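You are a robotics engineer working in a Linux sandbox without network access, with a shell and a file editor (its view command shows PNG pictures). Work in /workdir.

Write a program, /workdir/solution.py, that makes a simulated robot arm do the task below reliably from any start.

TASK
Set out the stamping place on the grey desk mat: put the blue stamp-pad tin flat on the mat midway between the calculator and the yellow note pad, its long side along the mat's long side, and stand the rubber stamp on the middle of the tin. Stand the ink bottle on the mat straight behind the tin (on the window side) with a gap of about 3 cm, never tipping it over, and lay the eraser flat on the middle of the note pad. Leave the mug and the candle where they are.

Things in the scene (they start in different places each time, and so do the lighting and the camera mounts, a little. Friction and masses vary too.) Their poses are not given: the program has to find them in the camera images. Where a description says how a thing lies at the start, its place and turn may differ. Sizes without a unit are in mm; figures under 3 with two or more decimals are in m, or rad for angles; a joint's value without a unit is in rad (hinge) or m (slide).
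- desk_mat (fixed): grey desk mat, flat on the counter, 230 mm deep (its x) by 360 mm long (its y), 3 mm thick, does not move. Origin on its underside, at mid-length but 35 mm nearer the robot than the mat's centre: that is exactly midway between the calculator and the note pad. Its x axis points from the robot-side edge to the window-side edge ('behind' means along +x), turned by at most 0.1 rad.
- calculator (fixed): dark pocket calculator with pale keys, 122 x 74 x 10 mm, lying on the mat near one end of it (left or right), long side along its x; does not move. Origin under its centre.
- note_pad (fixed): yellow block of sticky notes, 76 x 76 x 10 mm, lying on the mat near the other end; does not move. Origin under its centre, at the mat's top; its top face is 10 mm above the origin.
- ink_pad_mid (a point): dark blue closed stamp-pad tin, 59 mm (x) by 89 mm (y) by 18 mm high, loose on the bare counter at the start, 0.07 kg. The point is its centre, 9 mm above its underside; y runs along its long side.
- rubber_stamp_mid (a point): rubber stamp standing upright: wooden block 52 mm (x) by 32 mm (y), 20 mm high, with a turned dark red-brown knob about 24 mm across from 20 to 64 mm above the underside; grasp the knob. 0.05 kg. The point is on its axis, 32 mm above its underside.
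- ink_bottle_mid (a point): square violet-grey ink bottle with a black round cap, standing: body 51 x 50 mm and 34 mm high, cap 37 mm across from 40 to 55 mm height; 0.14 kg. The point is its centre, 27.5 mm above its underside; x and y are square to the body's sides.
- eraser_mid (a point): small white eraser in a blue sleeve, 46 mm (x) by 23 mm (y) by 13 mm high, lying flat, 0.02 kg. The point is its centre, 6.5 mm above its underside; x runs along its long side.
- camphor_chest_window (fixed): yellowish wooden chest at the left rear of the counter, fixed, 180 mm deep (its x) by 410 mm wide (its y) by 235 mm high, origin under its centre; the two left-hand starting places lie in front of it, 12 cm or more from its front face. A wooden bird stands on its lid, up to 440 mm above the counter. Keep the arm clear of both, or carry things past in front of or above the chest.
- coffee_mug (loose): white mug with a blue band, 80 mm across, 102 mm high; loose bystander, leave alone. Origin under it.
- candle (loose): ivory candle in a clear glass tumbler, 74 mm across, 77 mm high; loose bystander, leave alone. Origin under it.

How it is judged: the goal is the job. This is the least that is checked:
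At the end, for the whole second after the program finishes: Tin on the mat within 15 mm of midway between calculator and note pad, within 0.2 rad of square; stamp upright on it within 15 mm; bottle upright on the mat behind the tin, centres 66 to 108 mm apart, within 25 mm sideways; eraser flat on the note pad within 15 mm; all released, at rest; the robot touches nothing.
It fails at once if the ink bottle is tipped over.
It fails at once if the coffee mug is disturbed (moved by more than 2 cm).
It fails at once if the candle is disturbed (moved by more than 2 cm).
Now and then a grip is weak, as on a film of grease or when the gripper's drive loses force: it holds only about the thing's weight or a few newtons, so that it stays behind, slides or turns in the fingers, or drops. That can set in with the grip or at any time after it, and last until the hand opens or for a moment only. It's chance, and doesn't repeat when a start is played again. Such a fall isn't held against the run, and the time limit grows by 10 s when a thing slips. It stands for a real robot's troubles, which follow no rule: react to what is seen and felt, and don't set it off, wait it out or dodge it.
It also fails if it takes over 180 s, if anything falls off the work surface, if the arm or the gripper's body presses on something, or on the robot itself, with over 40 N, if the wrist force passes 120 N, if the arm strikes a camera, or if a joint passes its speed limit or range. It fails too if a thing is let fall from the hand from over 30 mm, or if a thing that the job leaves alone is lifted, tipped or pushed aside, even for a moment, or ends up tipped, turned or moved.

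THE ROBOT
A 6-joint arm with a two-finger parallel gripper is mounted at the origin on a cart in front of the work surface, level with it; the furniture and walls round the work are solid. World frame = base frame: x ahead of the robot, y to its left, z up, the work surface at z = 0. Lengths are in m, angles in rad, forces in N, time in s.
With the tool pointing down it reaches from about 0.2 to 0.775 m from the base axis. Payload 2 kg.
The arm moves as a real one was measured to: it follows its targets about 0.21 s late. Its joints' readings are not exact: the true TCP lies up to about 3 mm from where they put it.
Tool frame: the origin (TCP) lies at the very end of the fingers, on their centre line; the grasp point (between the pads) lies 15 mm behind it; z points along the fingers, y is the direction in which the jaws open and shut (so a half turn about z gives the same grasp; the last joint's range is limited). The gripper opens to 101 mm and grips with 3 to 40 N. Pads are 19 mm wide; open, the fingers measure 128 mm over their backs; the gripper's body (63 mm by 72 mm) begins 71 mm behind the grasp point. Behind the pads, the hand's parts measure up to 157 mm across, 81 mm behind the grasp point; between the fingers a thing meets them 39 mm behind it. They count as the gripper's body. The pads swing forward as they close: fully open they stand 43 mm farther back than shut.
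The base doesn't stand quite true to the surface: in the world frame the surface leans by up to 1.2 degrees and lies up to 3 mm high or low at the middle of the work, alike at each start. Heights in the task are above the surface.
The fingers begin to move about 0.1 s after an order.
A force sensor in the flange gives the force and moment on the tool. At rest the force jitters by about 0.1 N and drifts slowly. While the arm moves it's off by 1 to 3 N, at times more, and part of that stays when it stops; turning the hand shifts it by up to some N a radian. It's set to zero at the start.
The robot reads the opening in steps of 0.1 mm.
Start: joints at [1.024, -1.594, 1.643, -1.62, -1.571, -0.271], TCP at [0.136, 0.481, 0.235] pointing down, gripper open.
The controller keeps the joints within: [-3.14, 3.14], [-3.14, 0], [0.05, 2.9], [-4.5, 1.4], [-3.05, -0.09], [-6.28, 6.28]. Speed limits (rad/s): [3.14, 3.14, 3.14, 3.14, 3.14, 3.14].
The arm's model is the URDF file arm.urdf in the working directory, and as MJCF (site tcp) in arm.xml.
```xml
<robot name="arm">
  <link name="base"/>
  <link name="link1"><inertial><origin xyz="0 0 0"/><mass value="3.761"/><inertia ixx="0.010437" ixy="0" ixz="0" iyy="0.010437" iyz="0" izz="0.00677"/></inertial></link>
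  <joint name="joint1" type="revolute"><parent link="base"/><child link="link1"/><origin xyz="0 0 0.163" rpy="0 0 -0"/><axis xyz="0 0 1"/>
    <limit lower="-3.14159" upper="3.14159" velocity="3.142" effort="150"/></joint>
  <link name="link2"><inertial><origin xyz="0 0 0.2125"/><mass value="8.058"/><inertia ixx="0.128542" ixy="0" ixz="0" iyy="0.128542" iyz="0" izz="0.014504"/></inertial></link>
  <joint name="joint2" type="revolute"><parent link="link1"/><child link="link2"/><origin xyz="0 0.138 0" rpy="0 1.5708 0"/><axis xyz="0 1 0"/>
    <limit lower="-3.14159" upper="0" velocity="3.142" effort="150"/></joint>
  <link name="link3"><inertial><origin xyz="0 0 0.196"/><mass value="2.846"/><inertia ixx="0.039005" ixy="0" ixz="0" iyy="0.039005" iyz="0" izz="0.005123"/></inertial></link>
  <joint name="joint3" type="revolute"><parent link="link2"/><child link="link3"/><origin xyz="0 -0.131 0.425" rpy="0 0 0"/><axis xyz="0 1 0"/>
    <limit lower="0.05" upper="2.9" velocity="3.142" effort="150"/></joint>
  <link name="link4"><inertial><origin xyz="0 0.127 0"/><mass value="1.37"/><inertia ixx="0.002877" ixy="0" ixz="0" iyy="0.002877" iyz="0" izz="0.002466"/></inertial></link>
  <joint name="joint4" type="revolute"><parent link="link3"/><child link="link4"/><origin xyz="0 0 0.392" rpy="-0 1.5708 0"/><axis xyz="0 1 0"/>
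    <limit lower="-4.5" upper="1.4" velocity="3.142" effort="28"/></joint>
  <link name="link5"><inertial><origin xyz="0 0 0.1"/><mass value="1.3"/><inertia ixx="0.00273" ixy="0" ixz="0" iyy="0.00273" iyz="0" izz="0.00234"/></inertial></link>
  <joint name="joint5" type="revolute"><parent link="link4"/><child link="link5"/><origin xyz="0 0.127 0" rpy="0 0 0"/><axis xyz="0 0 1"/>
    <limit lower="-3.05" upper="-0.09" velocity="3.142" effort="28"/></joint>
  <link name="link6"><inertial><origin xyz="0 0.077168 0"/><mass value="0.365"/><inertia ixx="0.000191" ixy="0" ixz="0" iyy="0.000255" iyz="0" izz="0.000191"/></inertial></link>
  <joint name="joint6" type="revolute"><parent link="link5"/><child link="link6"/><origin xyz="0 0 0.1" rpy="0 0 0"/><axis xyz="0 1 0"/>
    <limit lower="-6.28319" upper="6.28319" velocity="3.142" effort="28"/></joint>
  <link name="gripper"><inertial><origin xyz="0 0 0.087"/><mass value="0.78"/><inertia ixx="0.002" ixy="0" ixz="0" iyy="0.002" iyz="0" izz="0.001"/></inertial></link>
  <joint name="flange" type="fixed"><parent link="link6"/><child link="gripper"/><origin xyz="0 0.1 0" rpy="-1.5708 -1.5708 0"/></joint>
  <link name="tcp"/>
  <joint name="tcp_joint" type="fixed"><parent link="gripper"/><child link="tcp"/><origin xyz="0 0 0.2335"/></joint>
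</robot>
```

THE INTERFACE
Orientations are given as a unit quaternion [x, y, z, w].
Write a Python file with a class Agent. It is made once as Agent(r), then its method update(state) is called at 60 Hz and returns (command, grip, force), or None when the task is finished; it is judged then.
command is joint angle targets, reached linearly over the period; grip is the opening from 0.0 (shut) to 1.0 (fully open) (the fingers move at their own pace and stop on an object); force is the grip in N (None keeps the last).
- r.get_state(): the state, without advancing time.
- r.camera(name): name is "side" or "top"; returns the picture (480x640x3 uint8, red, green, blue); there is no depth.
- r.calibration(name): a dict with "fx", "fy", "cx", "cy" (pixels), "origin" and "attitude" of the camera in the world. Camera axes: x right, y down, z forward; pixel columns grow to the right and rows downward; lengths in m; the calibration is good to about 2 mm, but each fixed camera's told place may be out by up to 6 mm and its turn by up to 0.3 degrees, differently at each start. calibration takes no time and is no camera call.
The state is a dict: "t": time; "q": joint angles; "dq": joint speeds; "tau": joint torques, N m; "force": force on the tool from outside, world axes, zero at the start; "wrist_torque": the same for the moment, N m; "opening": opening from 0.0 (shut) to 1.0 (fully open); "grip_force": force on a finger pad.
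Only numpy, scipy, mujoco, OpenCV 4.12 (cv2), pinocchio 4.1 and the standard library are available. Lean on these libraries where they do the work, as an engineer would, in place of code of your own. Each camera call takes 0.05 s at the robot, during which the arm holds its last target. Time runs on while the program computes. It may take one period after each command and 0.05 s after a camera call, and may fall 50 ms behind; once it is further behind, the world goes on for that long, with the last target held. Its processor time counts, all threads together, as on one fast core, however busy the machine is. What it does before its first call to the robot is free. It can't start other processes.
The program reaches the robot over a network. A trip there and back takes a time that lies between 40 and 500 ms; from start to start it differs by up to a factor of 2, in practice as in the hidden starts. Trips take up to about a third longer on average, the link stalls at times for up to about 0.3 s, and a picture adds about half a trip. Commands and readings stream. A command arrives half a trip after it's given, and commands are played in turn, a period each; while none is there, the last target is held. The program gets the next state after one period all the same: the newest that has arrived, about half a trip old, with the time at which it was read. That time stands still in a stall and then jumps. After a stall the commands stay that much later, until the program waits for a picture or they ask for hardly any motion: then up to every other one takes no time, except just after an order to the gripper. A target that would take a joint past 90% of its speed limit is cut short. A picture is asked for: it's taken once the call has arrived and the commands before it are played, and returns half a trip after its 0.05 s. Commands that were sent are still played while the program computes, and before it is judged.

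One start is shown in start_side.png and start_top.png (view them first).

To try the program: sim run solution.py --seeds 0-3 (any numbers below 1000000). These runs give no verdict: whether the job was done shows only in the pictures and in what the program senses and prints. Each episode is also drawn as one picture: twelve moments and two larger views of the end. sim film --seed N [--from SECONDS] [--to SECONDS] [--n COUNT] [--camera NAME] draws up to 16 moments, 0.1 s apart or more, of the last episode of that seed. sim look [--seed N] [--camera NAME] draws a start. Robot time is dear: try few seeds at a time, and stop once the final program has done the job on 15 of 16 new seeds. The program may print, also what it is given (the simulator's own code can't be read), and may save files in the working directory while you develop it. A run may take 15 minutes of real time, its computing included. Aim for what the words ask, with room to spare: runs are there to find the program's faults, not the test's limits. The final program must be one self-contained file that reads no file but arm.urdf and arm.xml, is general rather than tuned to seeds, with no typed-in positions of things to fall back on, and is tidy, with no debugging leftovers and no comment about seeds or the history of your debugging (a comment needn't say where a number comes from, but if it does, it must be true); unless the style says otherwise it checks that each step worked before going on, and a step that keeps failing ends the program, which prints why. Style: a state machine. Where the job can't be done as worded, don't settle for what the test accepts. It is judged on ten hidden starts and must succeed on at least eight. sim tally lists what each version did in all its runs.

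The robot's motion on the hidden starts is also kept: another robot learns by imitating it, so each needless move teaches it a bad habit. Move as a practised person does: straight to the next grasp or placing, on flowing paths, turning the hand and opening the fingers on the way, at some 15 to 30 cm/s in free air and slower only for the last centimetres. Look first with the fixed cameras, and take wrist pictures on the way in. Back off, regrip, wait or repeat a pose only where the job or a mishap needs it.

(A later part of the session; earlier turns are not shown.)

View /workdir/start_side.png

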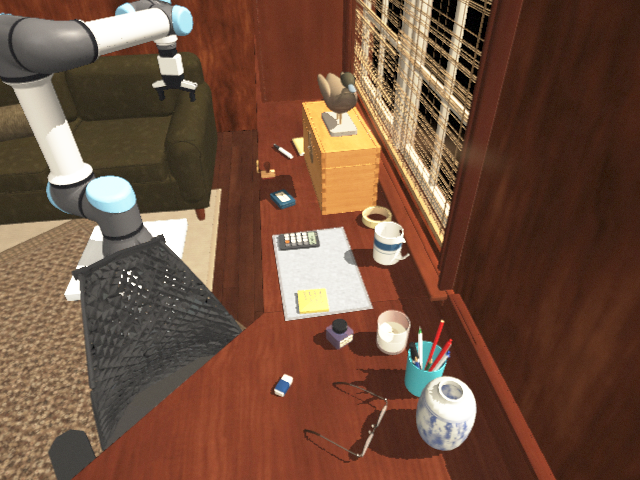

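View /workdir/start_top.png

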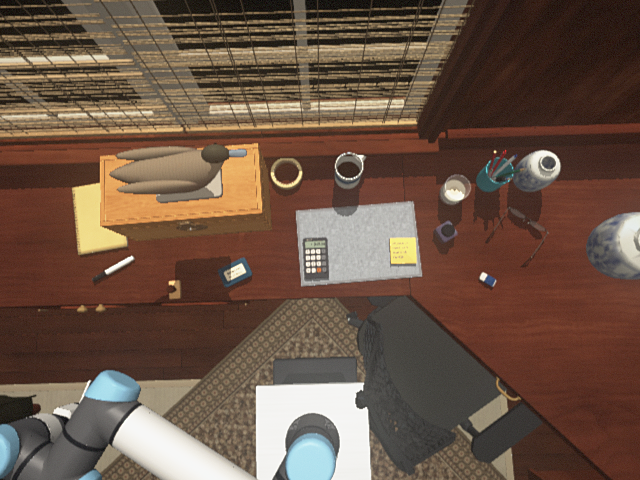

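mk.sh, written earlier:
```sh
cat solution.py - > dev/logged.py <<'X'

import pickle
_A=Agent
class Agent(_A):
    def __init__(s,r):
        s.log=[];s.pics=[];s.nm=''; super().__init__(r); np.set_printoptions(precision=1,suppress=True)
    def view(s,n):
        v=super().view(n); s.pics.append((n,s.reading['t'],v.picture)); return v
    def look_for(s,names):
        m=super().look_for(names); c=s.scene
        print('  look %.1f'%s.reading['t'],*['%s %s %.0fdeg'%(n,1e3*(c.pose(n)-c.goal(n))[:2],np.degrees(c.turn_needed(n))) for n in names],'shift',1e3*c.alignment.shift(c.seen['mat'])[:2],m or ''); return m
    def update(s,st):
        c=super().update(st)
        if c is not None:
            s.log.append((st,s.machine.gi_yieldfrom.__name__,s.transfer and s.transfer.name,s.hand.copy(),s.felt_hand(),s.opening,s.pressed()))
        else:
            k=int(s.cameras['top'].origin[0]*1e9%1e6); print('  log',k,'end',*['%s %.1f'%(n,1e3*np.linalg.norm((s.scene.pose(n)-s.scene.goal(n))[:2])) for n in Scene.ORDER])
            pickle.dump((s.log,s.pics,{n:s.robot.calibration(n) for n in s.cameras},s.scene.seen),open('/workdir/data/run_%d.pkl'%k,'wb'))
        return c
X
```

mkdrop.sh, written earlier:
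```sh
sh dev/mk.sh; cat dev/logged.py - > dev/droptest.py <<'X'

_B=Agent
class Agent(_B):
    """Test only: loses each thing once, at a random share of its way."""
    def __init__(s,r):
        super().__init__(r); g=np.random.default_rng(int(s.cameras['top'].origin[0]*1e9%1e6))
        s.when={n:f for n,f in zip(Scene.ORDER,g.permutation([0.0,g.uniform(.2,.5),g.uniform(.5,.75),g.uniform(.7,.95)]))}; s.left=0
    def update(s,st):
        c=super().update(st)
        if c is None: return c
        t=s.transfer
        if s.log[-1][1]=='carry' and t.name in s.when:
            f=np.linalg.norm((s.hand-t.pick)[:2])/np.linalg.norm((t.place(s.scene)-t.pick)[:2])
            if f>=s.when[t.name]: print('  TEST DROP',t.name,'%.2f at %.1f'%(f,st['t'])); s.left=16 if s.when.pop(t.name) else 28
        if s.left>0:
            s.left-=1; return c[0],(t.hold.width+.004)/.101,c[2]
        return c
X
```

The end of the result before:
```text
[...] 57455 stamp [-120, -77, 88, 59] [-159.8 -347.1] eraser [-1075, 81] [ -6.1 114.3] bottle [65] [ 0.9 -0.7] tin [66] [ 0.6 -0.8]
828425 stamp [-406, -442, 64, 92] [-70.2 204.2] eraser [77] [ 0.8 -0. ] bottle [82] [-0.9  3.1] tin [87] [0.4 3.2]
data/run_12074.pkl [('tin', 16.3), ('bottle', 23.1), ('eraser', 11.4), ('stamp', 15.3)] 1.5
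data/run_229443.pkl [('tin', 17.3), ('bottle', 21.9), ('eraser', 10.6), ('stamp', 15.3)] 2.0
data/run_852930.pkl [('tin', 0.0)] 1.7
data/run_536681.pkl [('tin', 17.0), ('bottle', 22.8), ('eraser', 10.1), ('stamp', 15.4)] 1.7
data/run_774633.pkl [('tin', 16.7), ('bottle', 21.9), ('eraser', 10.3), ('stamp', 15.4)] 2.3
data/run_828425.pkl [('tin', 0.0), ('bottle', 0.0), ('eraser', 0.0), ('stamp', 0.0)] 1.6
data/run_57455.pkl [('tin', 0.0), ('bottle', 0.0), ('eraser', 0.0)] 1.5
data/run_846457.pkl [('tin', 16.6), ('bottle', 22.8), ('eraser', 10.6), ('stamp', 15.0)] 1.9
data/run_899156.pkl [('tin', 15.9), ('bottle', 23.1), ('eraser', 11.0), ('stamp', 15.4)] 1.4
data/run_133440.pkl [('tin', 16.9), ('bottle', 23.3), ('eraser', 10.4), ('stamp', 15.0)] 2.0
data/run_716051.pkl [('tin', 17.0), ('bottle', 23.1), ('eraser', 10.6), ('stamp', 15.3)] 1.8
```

```bash
cd /workdir; PYTHONPATH=dev python - <<'E'
from edlib import *
e=Ed()
e.rep('''        best_score, best_pose, best_kind = View.FAIR_SCORE, None, None
''','''        leniency = 0.0 if view.empty is None else 0.1   # then nothing fixed can pass for it
        best_score, best_pose, best_kind = View.FAIR_SCORE - leniency, None, None
''')
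e.rep('if best_score > View.GOOD_SCORE:','if best_score > View.GOOD_SCORE - leniency:')
e.rep('closed = yield from','yield from')
e.rep('if not closed or not self.holding():','if abs(self.felt_opening() - hold.width) > 0.004:')
e.save()
E
sh dev/mkdrop.sh
cat > dev/mkweak.sh <<'E'
sh dev/mk.sh; cat dev/logged.py - > dev/weaktest.py <<'X'

_B=Agent
class Agent(_B):
    """Test only: pushes the stamp over first, and orders 3 N once in each carry."""
    def __init__(s,r):
        super().__init__(r); g=np.random.default_rng(int(s.cameras['top'].origin[0]*1e9%1e6))
        s.when={n:f for n,f in zip(Scene.ORDER,g.permutation([0.0,g.uniform(.3,.6),g.uniform(.6,.9),.99]))}; s.on=False
    def survey(s):
        yield from super().survey(); q=s.scene.pose('stamp')
        a=q[3]+np.pi/2; d=heading(a); d*=np.sign(d@(np.array([.53,q[1]+.02])-q[:2])); j=s.hand[3]+wrap(a-s.hand[3],np.pi); s.opening=0
        for w in (np.r_[q[:2]-.04*d,.13,j],np.r_[q[:2]-.04*d,q[2]+.046,j],np.r_[q[:2]+.03*d,q[2]+.046,j],np.r_[q[:2]+.02*d,.12,j]): yield from s.follow(pace(np.array([s.hand,w]),.02),lambda:False)
        return State.CHOOSE
    def update(s,st):
        c=super().update(st)
        if c is None: return c
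        t=s.transfer
        if s.log[-1][1]=='carry' and t.name in s.when:
            f=np.linalg.norm((s.hand-t.pick)[:2])/np.linalg.norm((t.place(s.scene)-t.pick)[:2])
            if f>=s.when[t.name]: print('  TEST WEAK',t.name,'%.2f at %.1f'%(f,st['t'])); s.when.pop(t.name); s.on=True
        if c[1]>0: s.on=False
        return (c[0],c[1],3.) if s.on else c
X
E
sh dev/mkweak.sh; sim run dev/droptest.py --seeds 10-11;  sim run dev/weaktest.py --seeds 2-3
```

```text
seed 10: ran (59.63 s, 0.94 s of it while the program computed)
  peaks (forces smoothed over 0.04 s; joint_speed as a share of its limit): {'wrist_N': 11.51, 'joint_speed': 0.33}
  printed:
      TEST DROP tin 0.78 at 7.2
    At 7.6 s the tin is slipping.
      look 10.4 stamp [  31.4 -230. ] 0deg eraser [-109.3  348.4] 0deg bottle [-170.6  334.4] -4deg tin [-22.7 -56.6] 2deg shift [-1.3 -2.3] 
    At 13.5 s the tin is slipping.
      look 16.1 stamp [  29.4 -230.8] 0deg eraser [-109.3  348.5] 0deg bottle [-170.6  334.4] -4deg tin [-20.7 -55.8] -1deg shift [-1.3 -2.3] 
      look 23.5 tin [-0.1 -1.2] 1deg shift [-1.3 -2.3] 
      TEST DROP bottle 0.33 at 24.8
    At 25.1 s the bottle is slipping.
      look 27.6 stamp [   8.8 -285.4] 0deg eraser [-109.2  348.4] 0deg bottle [-118.6  226. ] -3deg tin [-0.  -1.2] 1deg shift [-1.3 -2.3] 
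      look 36.3 bottle [-0.5  0.2] -2deg shift [-1.1 -2.4] 
      TEST DROP eraser 0.00 at 36.7
    At 37.2 s the eraser is slipping.
      look 39.3 stamp [   8.8 -285.5] 0deg eraser [-109.1  348.9] 0deg bottle [-0.5  0.2] -3deg tin [-0.  -1.2] 1deg shift [-1.1 -2.4] 
      look 47.8 eraser [ 0.1 -0.6] 0deg shift [-1. -2.] 
    At 48.6 s the stamp is slipping.
      look 51.0 stamp [   8.9 -285.6] 0deg eraser [ 0.1 -0.6] 0deg bottle [-0.5  0.3] -2deg tin [-0.  -1.2] 1deg shift [-1. -2.] 
      TEST DROP stamp 0.56 at 55.0
    At 55.3 s the stamp is slipping.
      look 57.7 stamp [ 14.8 -89.3] 0deg eraser [ 0.1 -0.6] 0deg bottle [-1.1 -4. ] -2deg tin [0.6 3.1] -5deg shift [-1. -2.] 
    Stopped in CHOOSE: there is no room for the fingers round the stamp.
      log 852930 end tin 3.2 bottle 4.2 eraser 0.6 stamp 90.5
seed 11: ran (76.49 s, 1.48 s of it while the program computed)
  peaks (forces smoothed over 0.04 s; joint_speed as a share of its limit): {'wrist_N': 62.52, 'joint_speed': 0.45}
  printed:
      TEST DROP tin 0.49 at 5.0
    At 5.4 s the tin is slipping.
      look 8.1 stamp [ -81.4 -486.8] 0deg eraser [-57.6 653.6] 0deg bottle [ -60.9 -256.9] 16deg tin [-78.4 139.7] 3deg shift [7.3 1.8] 
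      look 15.8 tin [ 1.6 -0.5] 0deg shift [7.3 2. ] 
      TEST DROP bottle 0.00 at 16.4
    At 16.8 s the bottle is slipping.
      look 20.1 stamp [-161.3 -346.6] 0deg eraser [-57.8 653.6] 0deg bottle [ -62.4 -257.2] 15deg tin [ 1.6 -0.5] 0deg shift [7.3 2. ] 
      look 29.8 bottle [-0.3 -0.1] -1deg shift [7.3 2.1] 
      TEST DROP eraser 0.84 at 33.1
    At 33.4 s the eraser is slipping.
      look 36.1 stamp [-160.8 -346.4] 0deg eraser [ -9.6 115.9] 0deg bottle [0.2 0. ] -0deg tin [ 1.1 -0.7] 1deg shift [7.3 2.1] 
      look 43.3 eraser [ 0.2 -0.2] 0deg shift [7.1 2.1] 
      TEST DROP stamp 0.67 at 45.3
    At 45.7 s the stamp is slipping.
      look 48.3 stamp [-94.3 -77.2] 0deg eraser [ 0.2 -0.2] 0deg bottle [-0.2 -0.1] -1deg tin [ 1.3 -0.5] 0deg shift [7.1 2.1] 
    At 52.2 s the fingers did not close on the stamp as they should.
      look 53.9 stamp [-94.5 -77. ] 0deg eraser [ 0.2 -0.2] 0deg bottle [-0.1 -0.1] -1deg tin [ 1.4 -0.5] 0deg shift [7.1 2.1] 
    At 57.5 s the fingers did not close on the stamp as they should.
      look 59.1 stamp [-94.6 -76.8] 0deg eraser [ 0.2 -0.3] 0deg bottle [-0.1 -0.1] -1deg tin [ 1.3 -0.5] 0deg shift [7.1 2.1] 
    At 62.6 s the fingers did not close on the stamp as they should.
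      look 64.2 stamp [-94.4 -76.1] 0deg eraser [ 0.2 -0.2] 0deg bottle [-0.1 -0.2] 0deg tin [ 1.3 -0.5] 0deg shift [7.1 2.1] 
    At 67.8 s the fingers did not close on the stamp as they should.
      look 69.4 stamp [-94.5 -76.4] 0deg eraser [ 0.2 -0.2] 0deg bottle [-0.1 -0.1] -1deg tin [ 1.3 -0.6] 0deg shift [7.1 2.1] 
    At 72.8 s the fingers did not close on the stamp as they should.
      look 74.5 stamp [-94.7 -75.4] 0deg eraser [ 0.2 -0.3] 0deg bottle [-0.1 -0. ] -1deg tin [ 1.3 -0.6] 0deg shift [7.1 2.1] 
    Stopped in CHOOSE: the stamp is not in place after 6 attempts.
      log 57455 end tin 1.4 bottle 0.1 eraser 0.3 stamp 121.1
seed 10 drawn, picture: /workdir/pics/film_30_10.png
seed 11 drawn, picture: /workdir/pics/film_30_11.png
2 run
seed 2: ran (55.08 s, 0.72 s of it while the program computed)
  peaks (forces smoothed over 0.04 s; joint_speed as a share of its limit): {'wrist_N': 19.83, 'joint_speed': 0.35}
  printed:
      TEST WEAK tin 0.63 at 13.5
    At 13.8 s the tin is slipping.
      look 19.5 stamp [ -66.8 -347.8] 0deg eraser [  72.6 -348.8] 0deg bottle [-123.7  588.3] 2deg tin [-4.3 40. ] -9deg shift [-4.7 -0.9] 
      look 27.7 tin [ 2.1 -0. ] -0deg shift [-6.2 -0.8] 
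      TEST WEAK bottle 0.99 at 31.2
    At 31.7 s the bottle is slipping.
      look 37.4 stamp [ -73.2 -307.8] 0deg eraser [  72.4 -348.6] 0deg bottle [ 0.5 -2.4] -3deg tin [2.  0.2] 0deg shift [-6.2 -0.8] 
      TEST WEAK eraser 0.33 at 41.8
    At 42.0 s the eraser is slipping.
      look 47.9 stamp [ -73.4 -307.4] 0deg eraser [  21.5 -254.9] 0deg bottle [ 0.4 -2. ] -3deg tin [ 2.1 -0.1] -0deg shift [-6.2 -0.8] 
    Stopped in CHOOSE: there is no room for the fingers round the stamp.
      log 899156 end tin 2.1 bottle 2.1 eraser 0.0 stamp 316.0
seed 3: ran (45.26 s, 0.65 s of it while the program computed)
  peaks (forces smoothed over 0.04 s; joint_speed as a share of its limit): {'wrist_N': 14.79, 'joint_speed': 0.68}
  printed:
      TEST WEAK tin 0.00 at 8.6
    At 9.0 s the tin is slipping.
      look 11.2 stamp [  26.1 -121.1] 0deg eraser [ -77.6 -400.5] 0deg bottle [ -38.2 -272.6] -14deg tin [-52.  481.9] 8deg shift [-1.   4.8] 
      look 20.5 tin [ 1.4 -1.7] -1deg shift [-2.   4.7] 
      TEST WEAK bottle 0.79 at 22.2
    At 22.5 s the bottle is slipping.
      look 28.0 stamp [-27.3 362.5] 0deg eraser [ -77.6 -400.3] 0deg bottle [-2.  -8.3] 3deg tin [ 1.4 -1.8] -0deg shift [-2.   4.7] 
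      TEST WEAK eraser 0.40 at 32.4
    At 32.6 s the eraser is slipping.
      look 39.2 stamp [-27.3 362.5] 0deg eraser [ -4.1 -17.7] 0deg bottle [-2.1 -8.3] 2deg tin [ 1.4 -1.8] -0deg shift [-2.   4.7] 
    Stopped in CHOOSE: there is no room for the fingers round the stamp.
      log 133440 end tin 2.3 bottle 8.6 eraser 0.0 stamp 363.5
seed 2 drawn, picture: /workdir/pics/film_32_2.png
seed 3 drawn, picture: /workdir/pics/film_32_3.png
2 run
```

```bash
cd /workdir; python - <<'E'
import pickle,cv2,numpy as np
T=[]
for k,i in ((852930,-1),(57455,-1),(899156,-1),(133440,-1),(899156,2),(133440,2)):
    p=pickle.load(open(f'data/run_{k}.pkl','rb'))[1][i][2]; T.append(cv2.resize(p[180:330,200:500,::-1],None,fx=3.2,fy=3.2,interpolation=cv2.INTER_CUBIC))
cv2.imwrite('pics/a.png',np.vstack([np.hstack(T[i:i+2]) for i in (0,2,4)]))
log=pickle.load(open('data/run_57455.pkl','rb'))[0]; l=max(log,key=lambda l:np.linalg.norm(l[0]['force'])); print(l[0]['t'],l[1:3])
E
python dev/lg.py 852930 12.9 14.6 3; echo; python dev/lg.py 852930 48 49.6 4; echo;  python dev/lg.py 57455 51.4 52.6 5; echo; python dev/lg.py 57455 33.2 34.6 3; python dev/lg.py 57455 45.5 46.8 4
```

View /workdir/pics/a.png

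```text
67.7917 ('recover', 'stamp')
12.94 grip tin [ 533.5 -195.7   -7.3] [-0.   0.   0.4] op 59.9 gf 0.0 pr -0.3 [-0.4 -0.6 -0. ]
12.96 carry tin [ 533.5 -195.7   -6.7] [ 0.  -0.  -0.3] op 59.2 gf 15.3 pr 4.5 [ 0.2 -0.   5.1]
12.96 carry tin [ 533.5 -195.7   -4.3] [ 0.  -0.  -2.6] op 59.2 gf 15.3 pr 4.2 [ 0.2 -0.   5.1]
13.11 carry tin [ 533.5 -195.7    1.2] [ 0.2 -0.1 -8.1] op 59.2 gf 15.5 pr 5.2 [-1.6  0.5  6.4]
13.14 carry tin [ 533.5 -195.7    9.7] [  0.2  -0.1 -16.6] op 59.2 gf 17.9 pr 0.8 [-0.  -0.3  2.3]
13.21 carry tin [ 533.5 -195.6   20.2] [  0.1  -0.1 -27.4] op 59.5 gf 4.9 pr -0.2 [-0.2 -0.7  1.3]
13.24 carry tin [ 533.8 -195.    31. ] [ -0.2  -0.7 -38.2] op 59.5 gf 4.3 pr 0.0 [-0.  -0.7  1.5]
13.31 carry tin [ 534.5 -193.1   38.7] [ -1.   -2.6 -45.9] op 59.5 gf 4.1 pr -0.2 [ 0.1 -0.7  1.2]
13.35 carry tin [ 536.  -189.5   41.8] [ -2.5  -6.3 -49. ] op 59.5 gf 4.0 pr -0.7 [-0.4 -0.5  0.4]
13.39 carry tin [ 538.2 -183.9   41.6] [ -4.8 -11.8 -48.6] op 59.5 gf 4.0 pr -1.0 [-0.2 -0.7 -0.1]
13.46 carry tin [ 541.4 -176.    39.6] [ -8.1 -19.6 -45.4] op 59.5 gf 3.8 pr -1.2 [ 0.1 -0.6 -0.6]
13.49 lower tin [ 541.4 -176.    38.9] [ -8.1 -19.6 -43.1] op 59.5 gf 3.6 pr -1.3 [ 0.4 -0.2 -0.8]
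13.53 lower tin [ 541.4 -176.    38.1] [ -8.1 -19.6 -39.2] op 59.5 gf 3.7 pr -1.8 [ 0.   0.1 -1.3]
13.58 lower tin [ 541.4 -176.    37.4] [ -8.1 -19.5 -33. ] op 59.3 gf 4.0 pr -2.2 [-0.3 -1.4 -1.6]
13.62 lower tin [ 541.4 -176.    36.6] [ -7.9 -19.5 -26.3] op 59.3 gf 4.0 pr -1.4 [-0.8 -0.6 -0.9]
13.69 recover tin [ 541.4 -176.    36.4] [ -7.3 -18.9 -15.8] op 51.9 gf 0.0 pr -0.4 [-0.4 -0.5  0.2]
13.76 recover tin [ 541.4 -176.    36.4] [ -6.2 -16.8  -7.2] op 39.9 gf 0.0 pr 0.3 [-0.6 -1.6  0.8]
13.80 recover tin [ 541.4 -176.    36.4] [ -5.1 -14.3  -3.5] op 31.9 gf 0.0 pr -0.2 [-0.4 -1.7  0.3]
13.86 recover tin [ 541.4 -176.    36.4] [-3.4 -9.9 -0.6] op 20.3 gf 0.0 pr -1.0 [-0.4 -0.6 -0.5]
13.89 recover tin [ 541.4 -176.    36.4] [-2.6 -7.6  0.3] op 13.6 gf 0.0 pr -0.9 [ 0.4  0.5 -0.3]
13.95 recover tin [ 541.4 -176.    36.4] [-1.6 -4.7  1.1] op 1.9 gf 0.0 pr -0.6 [-0.3 -0.4 -0. ]
13.99 recover tin [ 541.4 -176.    36.4] [-1.1 -3.3  1.2] op 0.1 gf 0.0 pr -0.2 [-0.6 -0.5  0.3]
14.06 recover tin [ 541.4 -176.    36.4] [-0.6 -1.8  0.9] op -0.0 gf 0.0 pr -0.6 [-0.6 -0.6 -0. ]
14.09 recover tin [ 541.4 -176.    36.4] [-0.5 -1.3  0.7] op 2.1 gf 0.0 pr -0.5 [-0.3 -0.4  0. ]
14.13 recover tin [ 541.4 -176.    36.4] [-0.3 -0.9  0.5] op 7.1 gf 0.0 pr -0.4 [-0.1 -0.7  0.1]
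14.21 recover tin [ 541.4 -176.    36.4] [-0.2 -0.4  0.3] op 16.8 gf 0.0 pr -0.7 [-0.1 -0.5 -0.2]
14.25 recover tin [ 541.4 -176.    36.4] [-0.1 -0.3  0.2] op 21.9 gf 0.0 pr -0.6 [-0.1 -0.6 -0. ]
14.30 recover tin [ 541.4 -176.    36.4] [-0.1 -0.2  0.1] op 28.3 gf 0.0 pr -0.7 [-0.5 -0.1 -0.2]
14.35 recover tin [ 541.4 -176.    36.4] [-0.  -0.1  0.1] op 34.7 gf 0.0 pr -0.7 [-0.7 -0.3 -0.1]
14.39 recover tin [ 541.4 -176.    36.4] [-0.  -0.1  0.1] op 40.0 gf 0.0 pr -0.5 [-0.6 -0.2  0.1]
14.45 recover tin [ 541.4 -176.    36.4] [-0. -0.  0.] op 47.5 gf 0.0 pr -0.5 [-0.8 -0.3  0.1]
14.51 recover tin [ 541.4 -176.    36.4] [-0. -0.  0.] op 54.9 gf 0.0 pr -0.6 [-0.8 -0.  -0.1]
14.55 recover tin [ 541.4 -176.    36.4] [-0. -0.  0.] op 60.2 gf 0.0 pr -0.5 [-0.9 -0.2  0. ]
14.57 inspect tin [ 541.4 -176.    36.6] [-0.  -0.  -0.2] op 63.3 gf 0.0 pr -0.6 [-0.8 -0.4 -0.1]

48.03 grip stamp [ 565.1 -425.9   32.4] [-0.   0.   1.4] op 42.0 gf 0.0 pr -0.8 [ 1.  -2.8 -0.3]
48.19 carry stamp [ 565.1 -425.9   32.6] [0.  0.  0.1] op 22.1 gf 12.7 pr 6.9 [ 1.5 -0.   7.5]
48.27 carry stamp [ 565.1 -425.9   34.3] [ 0.2  0.  -1.4] op 21.7 gf 15.2 pr 4.1 [ 0.5 -0.5  5.1]
48.33 carry stamp [ 565.1 -425.9   40.9] [ 0.2  0.  -8. ] op 21.7 gf 15.2 pr 3.9 [ 0.3 -0.3  5.3]
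48.38 carry stamp [ 565.1 -425.9   52.8] [  0.1   0.  -20. ] op 21.8 gf 11.3 pr -0.7 [ 1.3 -2.1  0.6]
48.43 carry stamp [ 565.1 -425.8   67.8] [  0.1  -0.  -35.3] op 22.8 gf 2.3 pr -0.8 [ 1.3 -2.3  0.2]
48.53 carry stamp [ 565.1 -424.8   80.7] [ -0.   -1.1 -48. ] op 23.0 gf 1.5 pr -0.9 [ 1.4 -2.8 -0.2]
48.58 carry stamp [ 565.  -419.8   86.8] [  0.1  -6.  -53.2] op 23.0 gf 1.5 pr -1.1 [ 1.1 -2.9 -0.9]
48.66 lower stamp [ 564.9 -417.8   86.9] [  0.1  -7.9 -49.4] op 23.0 gf 1.5 pr -1.3 [ 1.9 -3.6 -1.2]
48.73 lower stamp [ 564.9 -417.8   85.9] [  0.1  -8.  -40.4] op 23.0 gf 1.4 pr -2.2 [ 1.7 -2.1 -2. ]
48.77 lower stamp [ 564.9 -417.8   84.9] [  0.2  -8.  -33.3] op 21.8 gf 0.0 pr -1.0 [ 1.8 -2.7 -0.8]
48.87 recover stamp [ 564.9 -417.8   84.9] [  0.4  -7.3 -18.3] op 3.4 gf 0.0 pr 0.2 [ 2.1 -3.2  0.3]
48.92 recover stamp [ 564.9 -417.8   84.9] [  0.4  -5.5 -10.6] op 0.0 gf 0.0 pr 0.8 [ 1.3 -2.8  1. ]
48.99 recover stamp [ 564.9 -417.8   84.9] [ 0.4 -3.4 -5. ] op -0.0 gf 0.0 pr 0.2 [ 1.7 -2.4  0.4]
49.07 recover stamp [ 564.9 -417.8   84.9] [ 0.3 -1.8 -2. ] op -0.0 gf 0.0 pr 0.1 [ 1.5 -2.3  0.3]
49.13 recover stamp [ 564.9 -417.8   84.9] [ 0.2 -1.  -0.9] op 2.1 gf 0.0 pr -0.3 [ 1.3 -2.9 -0.2]
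49.19 recover stamp [ 564.9 -417.8   84.9] [ 0.1 -0.6 -0.5] op 9.3 gf 0.0 pr 0.2 [ 1.4 -2.9  0.4]
49.27 recover stamp [ 564.9 -417.8   84.9] [ 0.1 -0.3 -0.2] op 18.8 gf 0.0 pr 0.4 [ 1.3 -3.1  0.5]
49.33 inspect stamp [ 564.9 -417.8   85.2] [ 0.  -0.2 -0.5] op 27.3 gf 0.0 pr 0.1 [ 1.3 -3.1  0.3]
49.40 inspect stamp [ 564.9 -417.8   87.9] [ 0.  -0.1 -3.1] op 33.8 gf 0.0 pr 0.1 [ 1.  -2.9  0.3]
49.46 inspect stamp [ 564.9 -417.8   96. ] [  0.   -0.  -11.1] op 34.0 gf 0.0 pr 0.0 [ 1.3 -3.   0.2]
49.52 inspect stamp [ 564.9 -417.8  108.8] [  0.  -0. -24.] op 34.0 gf 0.0 pr -0.1 [ 1.2 -3.1  0. ]
49.59 inspect stamp [ 564.8 -417.7  123.9] [  0.1  -0.1 -39.1] op 34.0 gf 0.0 pr 0.1 [ 1.1 -3.   0.2]

51.41 grip stamp [ 450.  -164.2   33.8] [ 1.  -1.7  2.9] op 47.9 gf 29.9 pr 57.8 [-15.6   7.3  58.8]
51.48 grip stamp [ 450.  -164.2   33.8] [ 1.  -1.7  2.9] op 47.9 gf 29.9 pr 57.9 [-15.5   7.6  58.8]
51.57 grip stamp [ 450.  -164.2   33.8] [ 1.  -1.7  2.9] op 47.9 gf 30.0 pr 58.0 [-15.8   7.3  59. ]
51.64 grip stamp [ 450.  -164.2   33.8] [ 1.  -1.7  2.9] op 47.9 gf 30.0 pr 58.2 [-15.7   7.6  59.1]
51.73 grip stamp [ 450.  -164.2   33.8] [ 1.  -1.7  2.9] op 47.9 gf 30.0 pr 58.1 [-15.9   7.7  59.1]
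51.83 grip stamp [ 450.  -164.2   33.8] [ 1.  -1.7  2.9] op 47.9 gf 30.0 pr 58.2 [-15.6   7.4  59.2]
51.90 grip stamp [ 450.  -164.2   33.8] [ 1.  -1.7  2.9] op 47.9 gf 30.0 pr 58.2 [-15.6   7.6  59.1]
51.99 grip stamp [ 450.  -164.2   33.8] [ 1.  -1.7  2.9] op 47.9 gf 30.0 pr 58.1 [-15.8   7.7  59.1]
52.07 grip stamp [ 450.  -164.2   33.8] [ 1.  -1.7  2.9] op 47.9 gf 30.0 pr 58.2 [-15.5   7.7  59.2]
52.16 grip stamp [ 450.  -164.2   33.8] [ 1.  -1.7  2.9] op 47.9 gf 30.0 pr 58.1 [-15.6   7.5  59.1]
52.23 recover stamp [ 450.  -164.2   36.7] [ 1.  -1.7  0. ] op 47.9 gf 30.0 pr 58.1 [-15.7   7.5  59. ]
52.32 recover stamp [ 450.  -164.2   36.7] [ 1.  -1.7  0. ] op 47.9 gf 30.0 pr 58.1 [-15.8   7.7  59.1]
52.38 recover stamp [ 450.  -164.2   36.7] [ 1.  -1.7  0. ] op 47.9 gf 30.0 pr 57.9 [-15.5   7.3  58.9]
52.48 recover stamp [ 450.  -164.2   36.7] [ 1.  -1.7  0. ] op 47.9 gf 30.0 pr 58.0 [-15.4   7.4  58.9]
52.56 recover stamp [ 450.  -164.2   36.7] [ 1.  -1.5  0.3] op 49.2 gf 7.2 pr 16.5 [ 2.4  0.2 17.5]

33.23 carry eraser [ 525.  -147.4   45.3] [ -8.2 100.3  -0.1] op 22.7 gf 10.7 pr 0.1 [1.4 3.4 0.1]
33.27 carry eraser [ 526.  -158.3   45.3] [ -8.2 100.6  -0.1] op 22.7 gf 10.7 pr -0.3 [ 1.8  3.7 -0.3]
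33.33 carry eraser [ 527.  -169.3   45.3] [ -8.3 100.8  -0. ] op 22.7 gf 10.7 pr 0.4 [1.1 3.6 0.4]
33.38 carry eraser [ 528.  -180.2   45.3] [ -8.2 100.9  -0. ] op 22.7 gf 10.7 pr 0.3 [1.3 4.4 0.4]
33.42 lower eraser [ 528.3 -184.2   45.3] [-7.6 94.  -0. ] op 24.8 gf 0.0 pr 0.5 [1.4 3.8 0.7]
33.47 lower eraser [ 528.4 -185.8   45.3] [-7.  86.5  0. ] op 26.8 gf 0.0 pr -0.2 [ 1.4  4.2 -0.1]
33.53 lower eraser [ 528.8 -190.    45.3] [-6.  76.2  0. ] op 27.0 gf 0.0 pr 0.4 [1.5 3.5 0.6]
33.58 lower eraser [ 529.4 -196.3   45.3] [-5.8 73.4  0. ] op 27.0 gf 0.0 pr 0.7 [1.1 2.3 1.1]
33.64 lower eraser [ 529.9 -202.2   45.3] [-5.  64.6  0.1] op 27.0 gf 0.0 pr -0.2 [1.1 3.5 0.2]
33.69 lower eraser [ 530.2 -206.1   45.3] [-4.4 57.6  0.1] op 24.9 gf 0.0 pr -0.9 [ 1.3  4.2 -0.6]
33.73 lower eraser [ 530.4 -208.3   45.3] [-4.  52.7  0.1] op 20.9 gf 0.0 pr -0.7 [ 0.2  3.3 -0.6]
33.77 recover eraser [ 530.4 -208.3   55.4] [ -3.4  44.9 -10. ] op 15.6 gf 0.0 pr -0.1 [ 0.8  3.3 -0.1]
33.83 recover eraser [ 530.4 -208.3   55.4] [ -2.7  35.3 -10.1] op 7.1 gf 0.0 pr 0.7 [1.  3.  0.7]
33.89 recover eraser [ 530.4 -208.3   55.4] [ -2.2  28.4 -10.1] op 0.6 gf 0.0 pr -0.0 [1.8 2.9 0. ]
33.94 recover eraser [ 530.4 -208.3   55.4] [ -1.7  22.6 -10.1] op 0.0 gf 0.0 pr 0.4 [1.  3.7 0.5]
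33.97 recover eraser [ 530.4 -208.3   55.4] [ -1.5  19.8 -10.1] op 0.0 gf 0.0 pr 0.4 [1.4 3.8 0.5]
34.02 recover eraser [ 530.4 -208.3   55.4] [ -1.1  14.5 -10.1] op -0.0 gf 0.0 pr 0.7 [1.3 3.  0.7]
34.08 recover eraser [ 530.4 -208.3   55.4] [-0.8  8.8 -8.9] op -0.0 gf 0.0 pr -0.8 [ 0.7  2.2 -0.7]
34.14 recover eraser [ 530.4 -208.3   55.4] [-0.4  5.4 -6.2] op 6.1 gf 0.0 pr 0.4 [1.6 2.4 0.5]
34.19 recover eraser [ 530.4 -208.3   55.4] [-0.2  3.4 -4.2] op 12.5 gf 0.0 pr -0.2 [ 1.6  3.6 -0.2]
34.24 recover eraser [ 530.4 -208.3   55.4] [-0.1  2.1 -2.8] op 18.8 gf 0.0 pr 0.4 [0.8 3.6 0.5]
34.29 recover eraser [ 530.4 -208.3   55.4] [-0.   1.3 -1.8] op 25.2 gf 0.0 pr -0.1 [ 1.   4.  -0.1]
34.34 inspect eraser [ 530.4 -208.3   56. ] [-0.   0.8 -1.8] op 31.6 gf 0.0 pr -0.3 [ 0.7  3.7 -0.2]
34.37 inspect eraser [ 530.4 -208.3   58.4] [-0.   0.6 -3.9] op 34.3 gf 0.0 pr -0.1 [ 0.8  3.6 -0.1]
34.43 inspect eraser [ 530.4 -208.3   63.9] [-0.   0.3 -9. ] op 35.0 gf 0.0 pr 0.3 [0.8 3.9 0.2]
34.49 inspect eraser [ 530.4 -208.3   72.3] [  0.    0.2 -17.2] op 35.0 gf 0.0 pr 0.1 [0.9 3.7 0.1]
34.51 inspect eraser [ 530.2 -207.9   82.2] [  0.3  -0.2 -27.1] op 35.0 gf 0.0 pr -0.1 [ 1.1  3.6 -0.1]
34.58 inspect eraser [ 529.1 -206.2   90.9] [  1.4  -2.1 -35.7] op 35.0 gf 0.0 pr -0.2 [ 1.2  3.8 -0.2]
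45.58 carry stamp [ 519.6 -140.1   89.6] [ -50.5 -110.3   -1.3] op 21.7 gf 15.8 pr -0.3 [1.5 2.9 0.2]
45.63 carry stamp [ 525.7 -126.8   89.8] [ -51.2 -112.    -1.3] op 21.7 gf 15.8 pr -1.0 [ 1.4  2.9 -0.8]
45.71 carry stamp [ 531.9 -113.5   89.9] [ -50.5 -110.4   -1.3] op 21.7 gf 15.8 pr -0.3 [ 0.9  2.2 -0.1]
45.77 lower stamp [ 532.4 -112.4   89.9] [-45.6 -99.8  -1.1] op 25.8 gf 0.0 pr 0.3 [-0.2  2.7  0.5]
45.84 lower stamp [ 534.3 -108.3   89.9] [-40.6 -89.   -0.9] op 26.0 gf 0.0 pr -0.6 [ 1.2  3.1 -0.5]
45.88 lower stamp [ 536.9 -102.8   89.9] [-39.2 -86.2  -0.8] op 26.0 gf 0.0 pr 0.2 [0.6 3.5 0.3]
45.88 lower stamp [ 537.7 -101.    89.9] [-40.1 -88.   -0.8] op 26.0 gf 0.0 pr 0.1 [0.6 3.5 0.3]
46.03 lower stamp [ 537.1 -102.3   89.9] [-25.6 -56.8  -0.5] op 19.9 gf 0.0 pr -0.5 [ 1.1  4.1 -0.3]
46.11 recover stamp [ 537.1 -102.3   99.5] [-18.7 -41.9  -9.9] op 10.4 gf 0.0 pr 1.1 [1.2 4.  1.2]
46.17 recover stamp [ 537.1 -102.3   99.5] [-13.2 -30.   -9.7] op 1.9 gf 0.0 pr 0.4 [2.5 4.6 0.5]
46.24 recover stamp [ 537.1 -102.3   99.5] [ -9.4 -21.2  -9.6] op 0.0 gf 0.0 pr 0.8 [0.7 3.8 0.9]
46.30 recover stamp [ 537.1 -102.3   99.5] [ -6.7 -15.1  -9.6] op -0.0 gf 0.0 pr 0.5 [0.5 2.8 0.7]
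46.35 recover stamp [ 537.1 -102.3   99.5] [ -4.6 -10.5  -9.6] op -0.0 gf 0.0 pr 0.4 [0.9 3.3 0.6]
46.44 recover stamp [ 537.1 -102.3   99.5] [-2.  -4.5 -9.6] op -0.0 gf 0.0 pr -0.3 [ 0.9  3.9 -0.2]
46.50 recover stamp [ 537.1 -102.3   99.5] [-1.3 -2.5 -8.1] op 0.4 gf 0.0 pr -0.3 [ 1.4  3.7 -0.1]
46.55 recover stamp [ 537.1 -102.3   99.5] [-0.7 -1.6 -5.9] op 6.1 gf 0.0 pr 0.1 [1.  3.6 0.3]
46.60 recover stamp [ 537.1 -102.3   99.5] [-0.4 -1.  -3.9] op 12.5 gf 0.0 pr 0.2 [0.8 3.7 0.3]
46.70 inspect stamp [ 537.1 -102.3   99.7] [-0.1 -0.4 -1.9] op 25.2 gf 0.0 pr 0.2 [0.9 3.3 0.4]
46.77 inspect stamp [ 537.1 -102.3  101.4] [-0.  -0.2 -2.8] op 33.2 gf 0.0 pr 0.2 [1.1 3.3 0.4]
```

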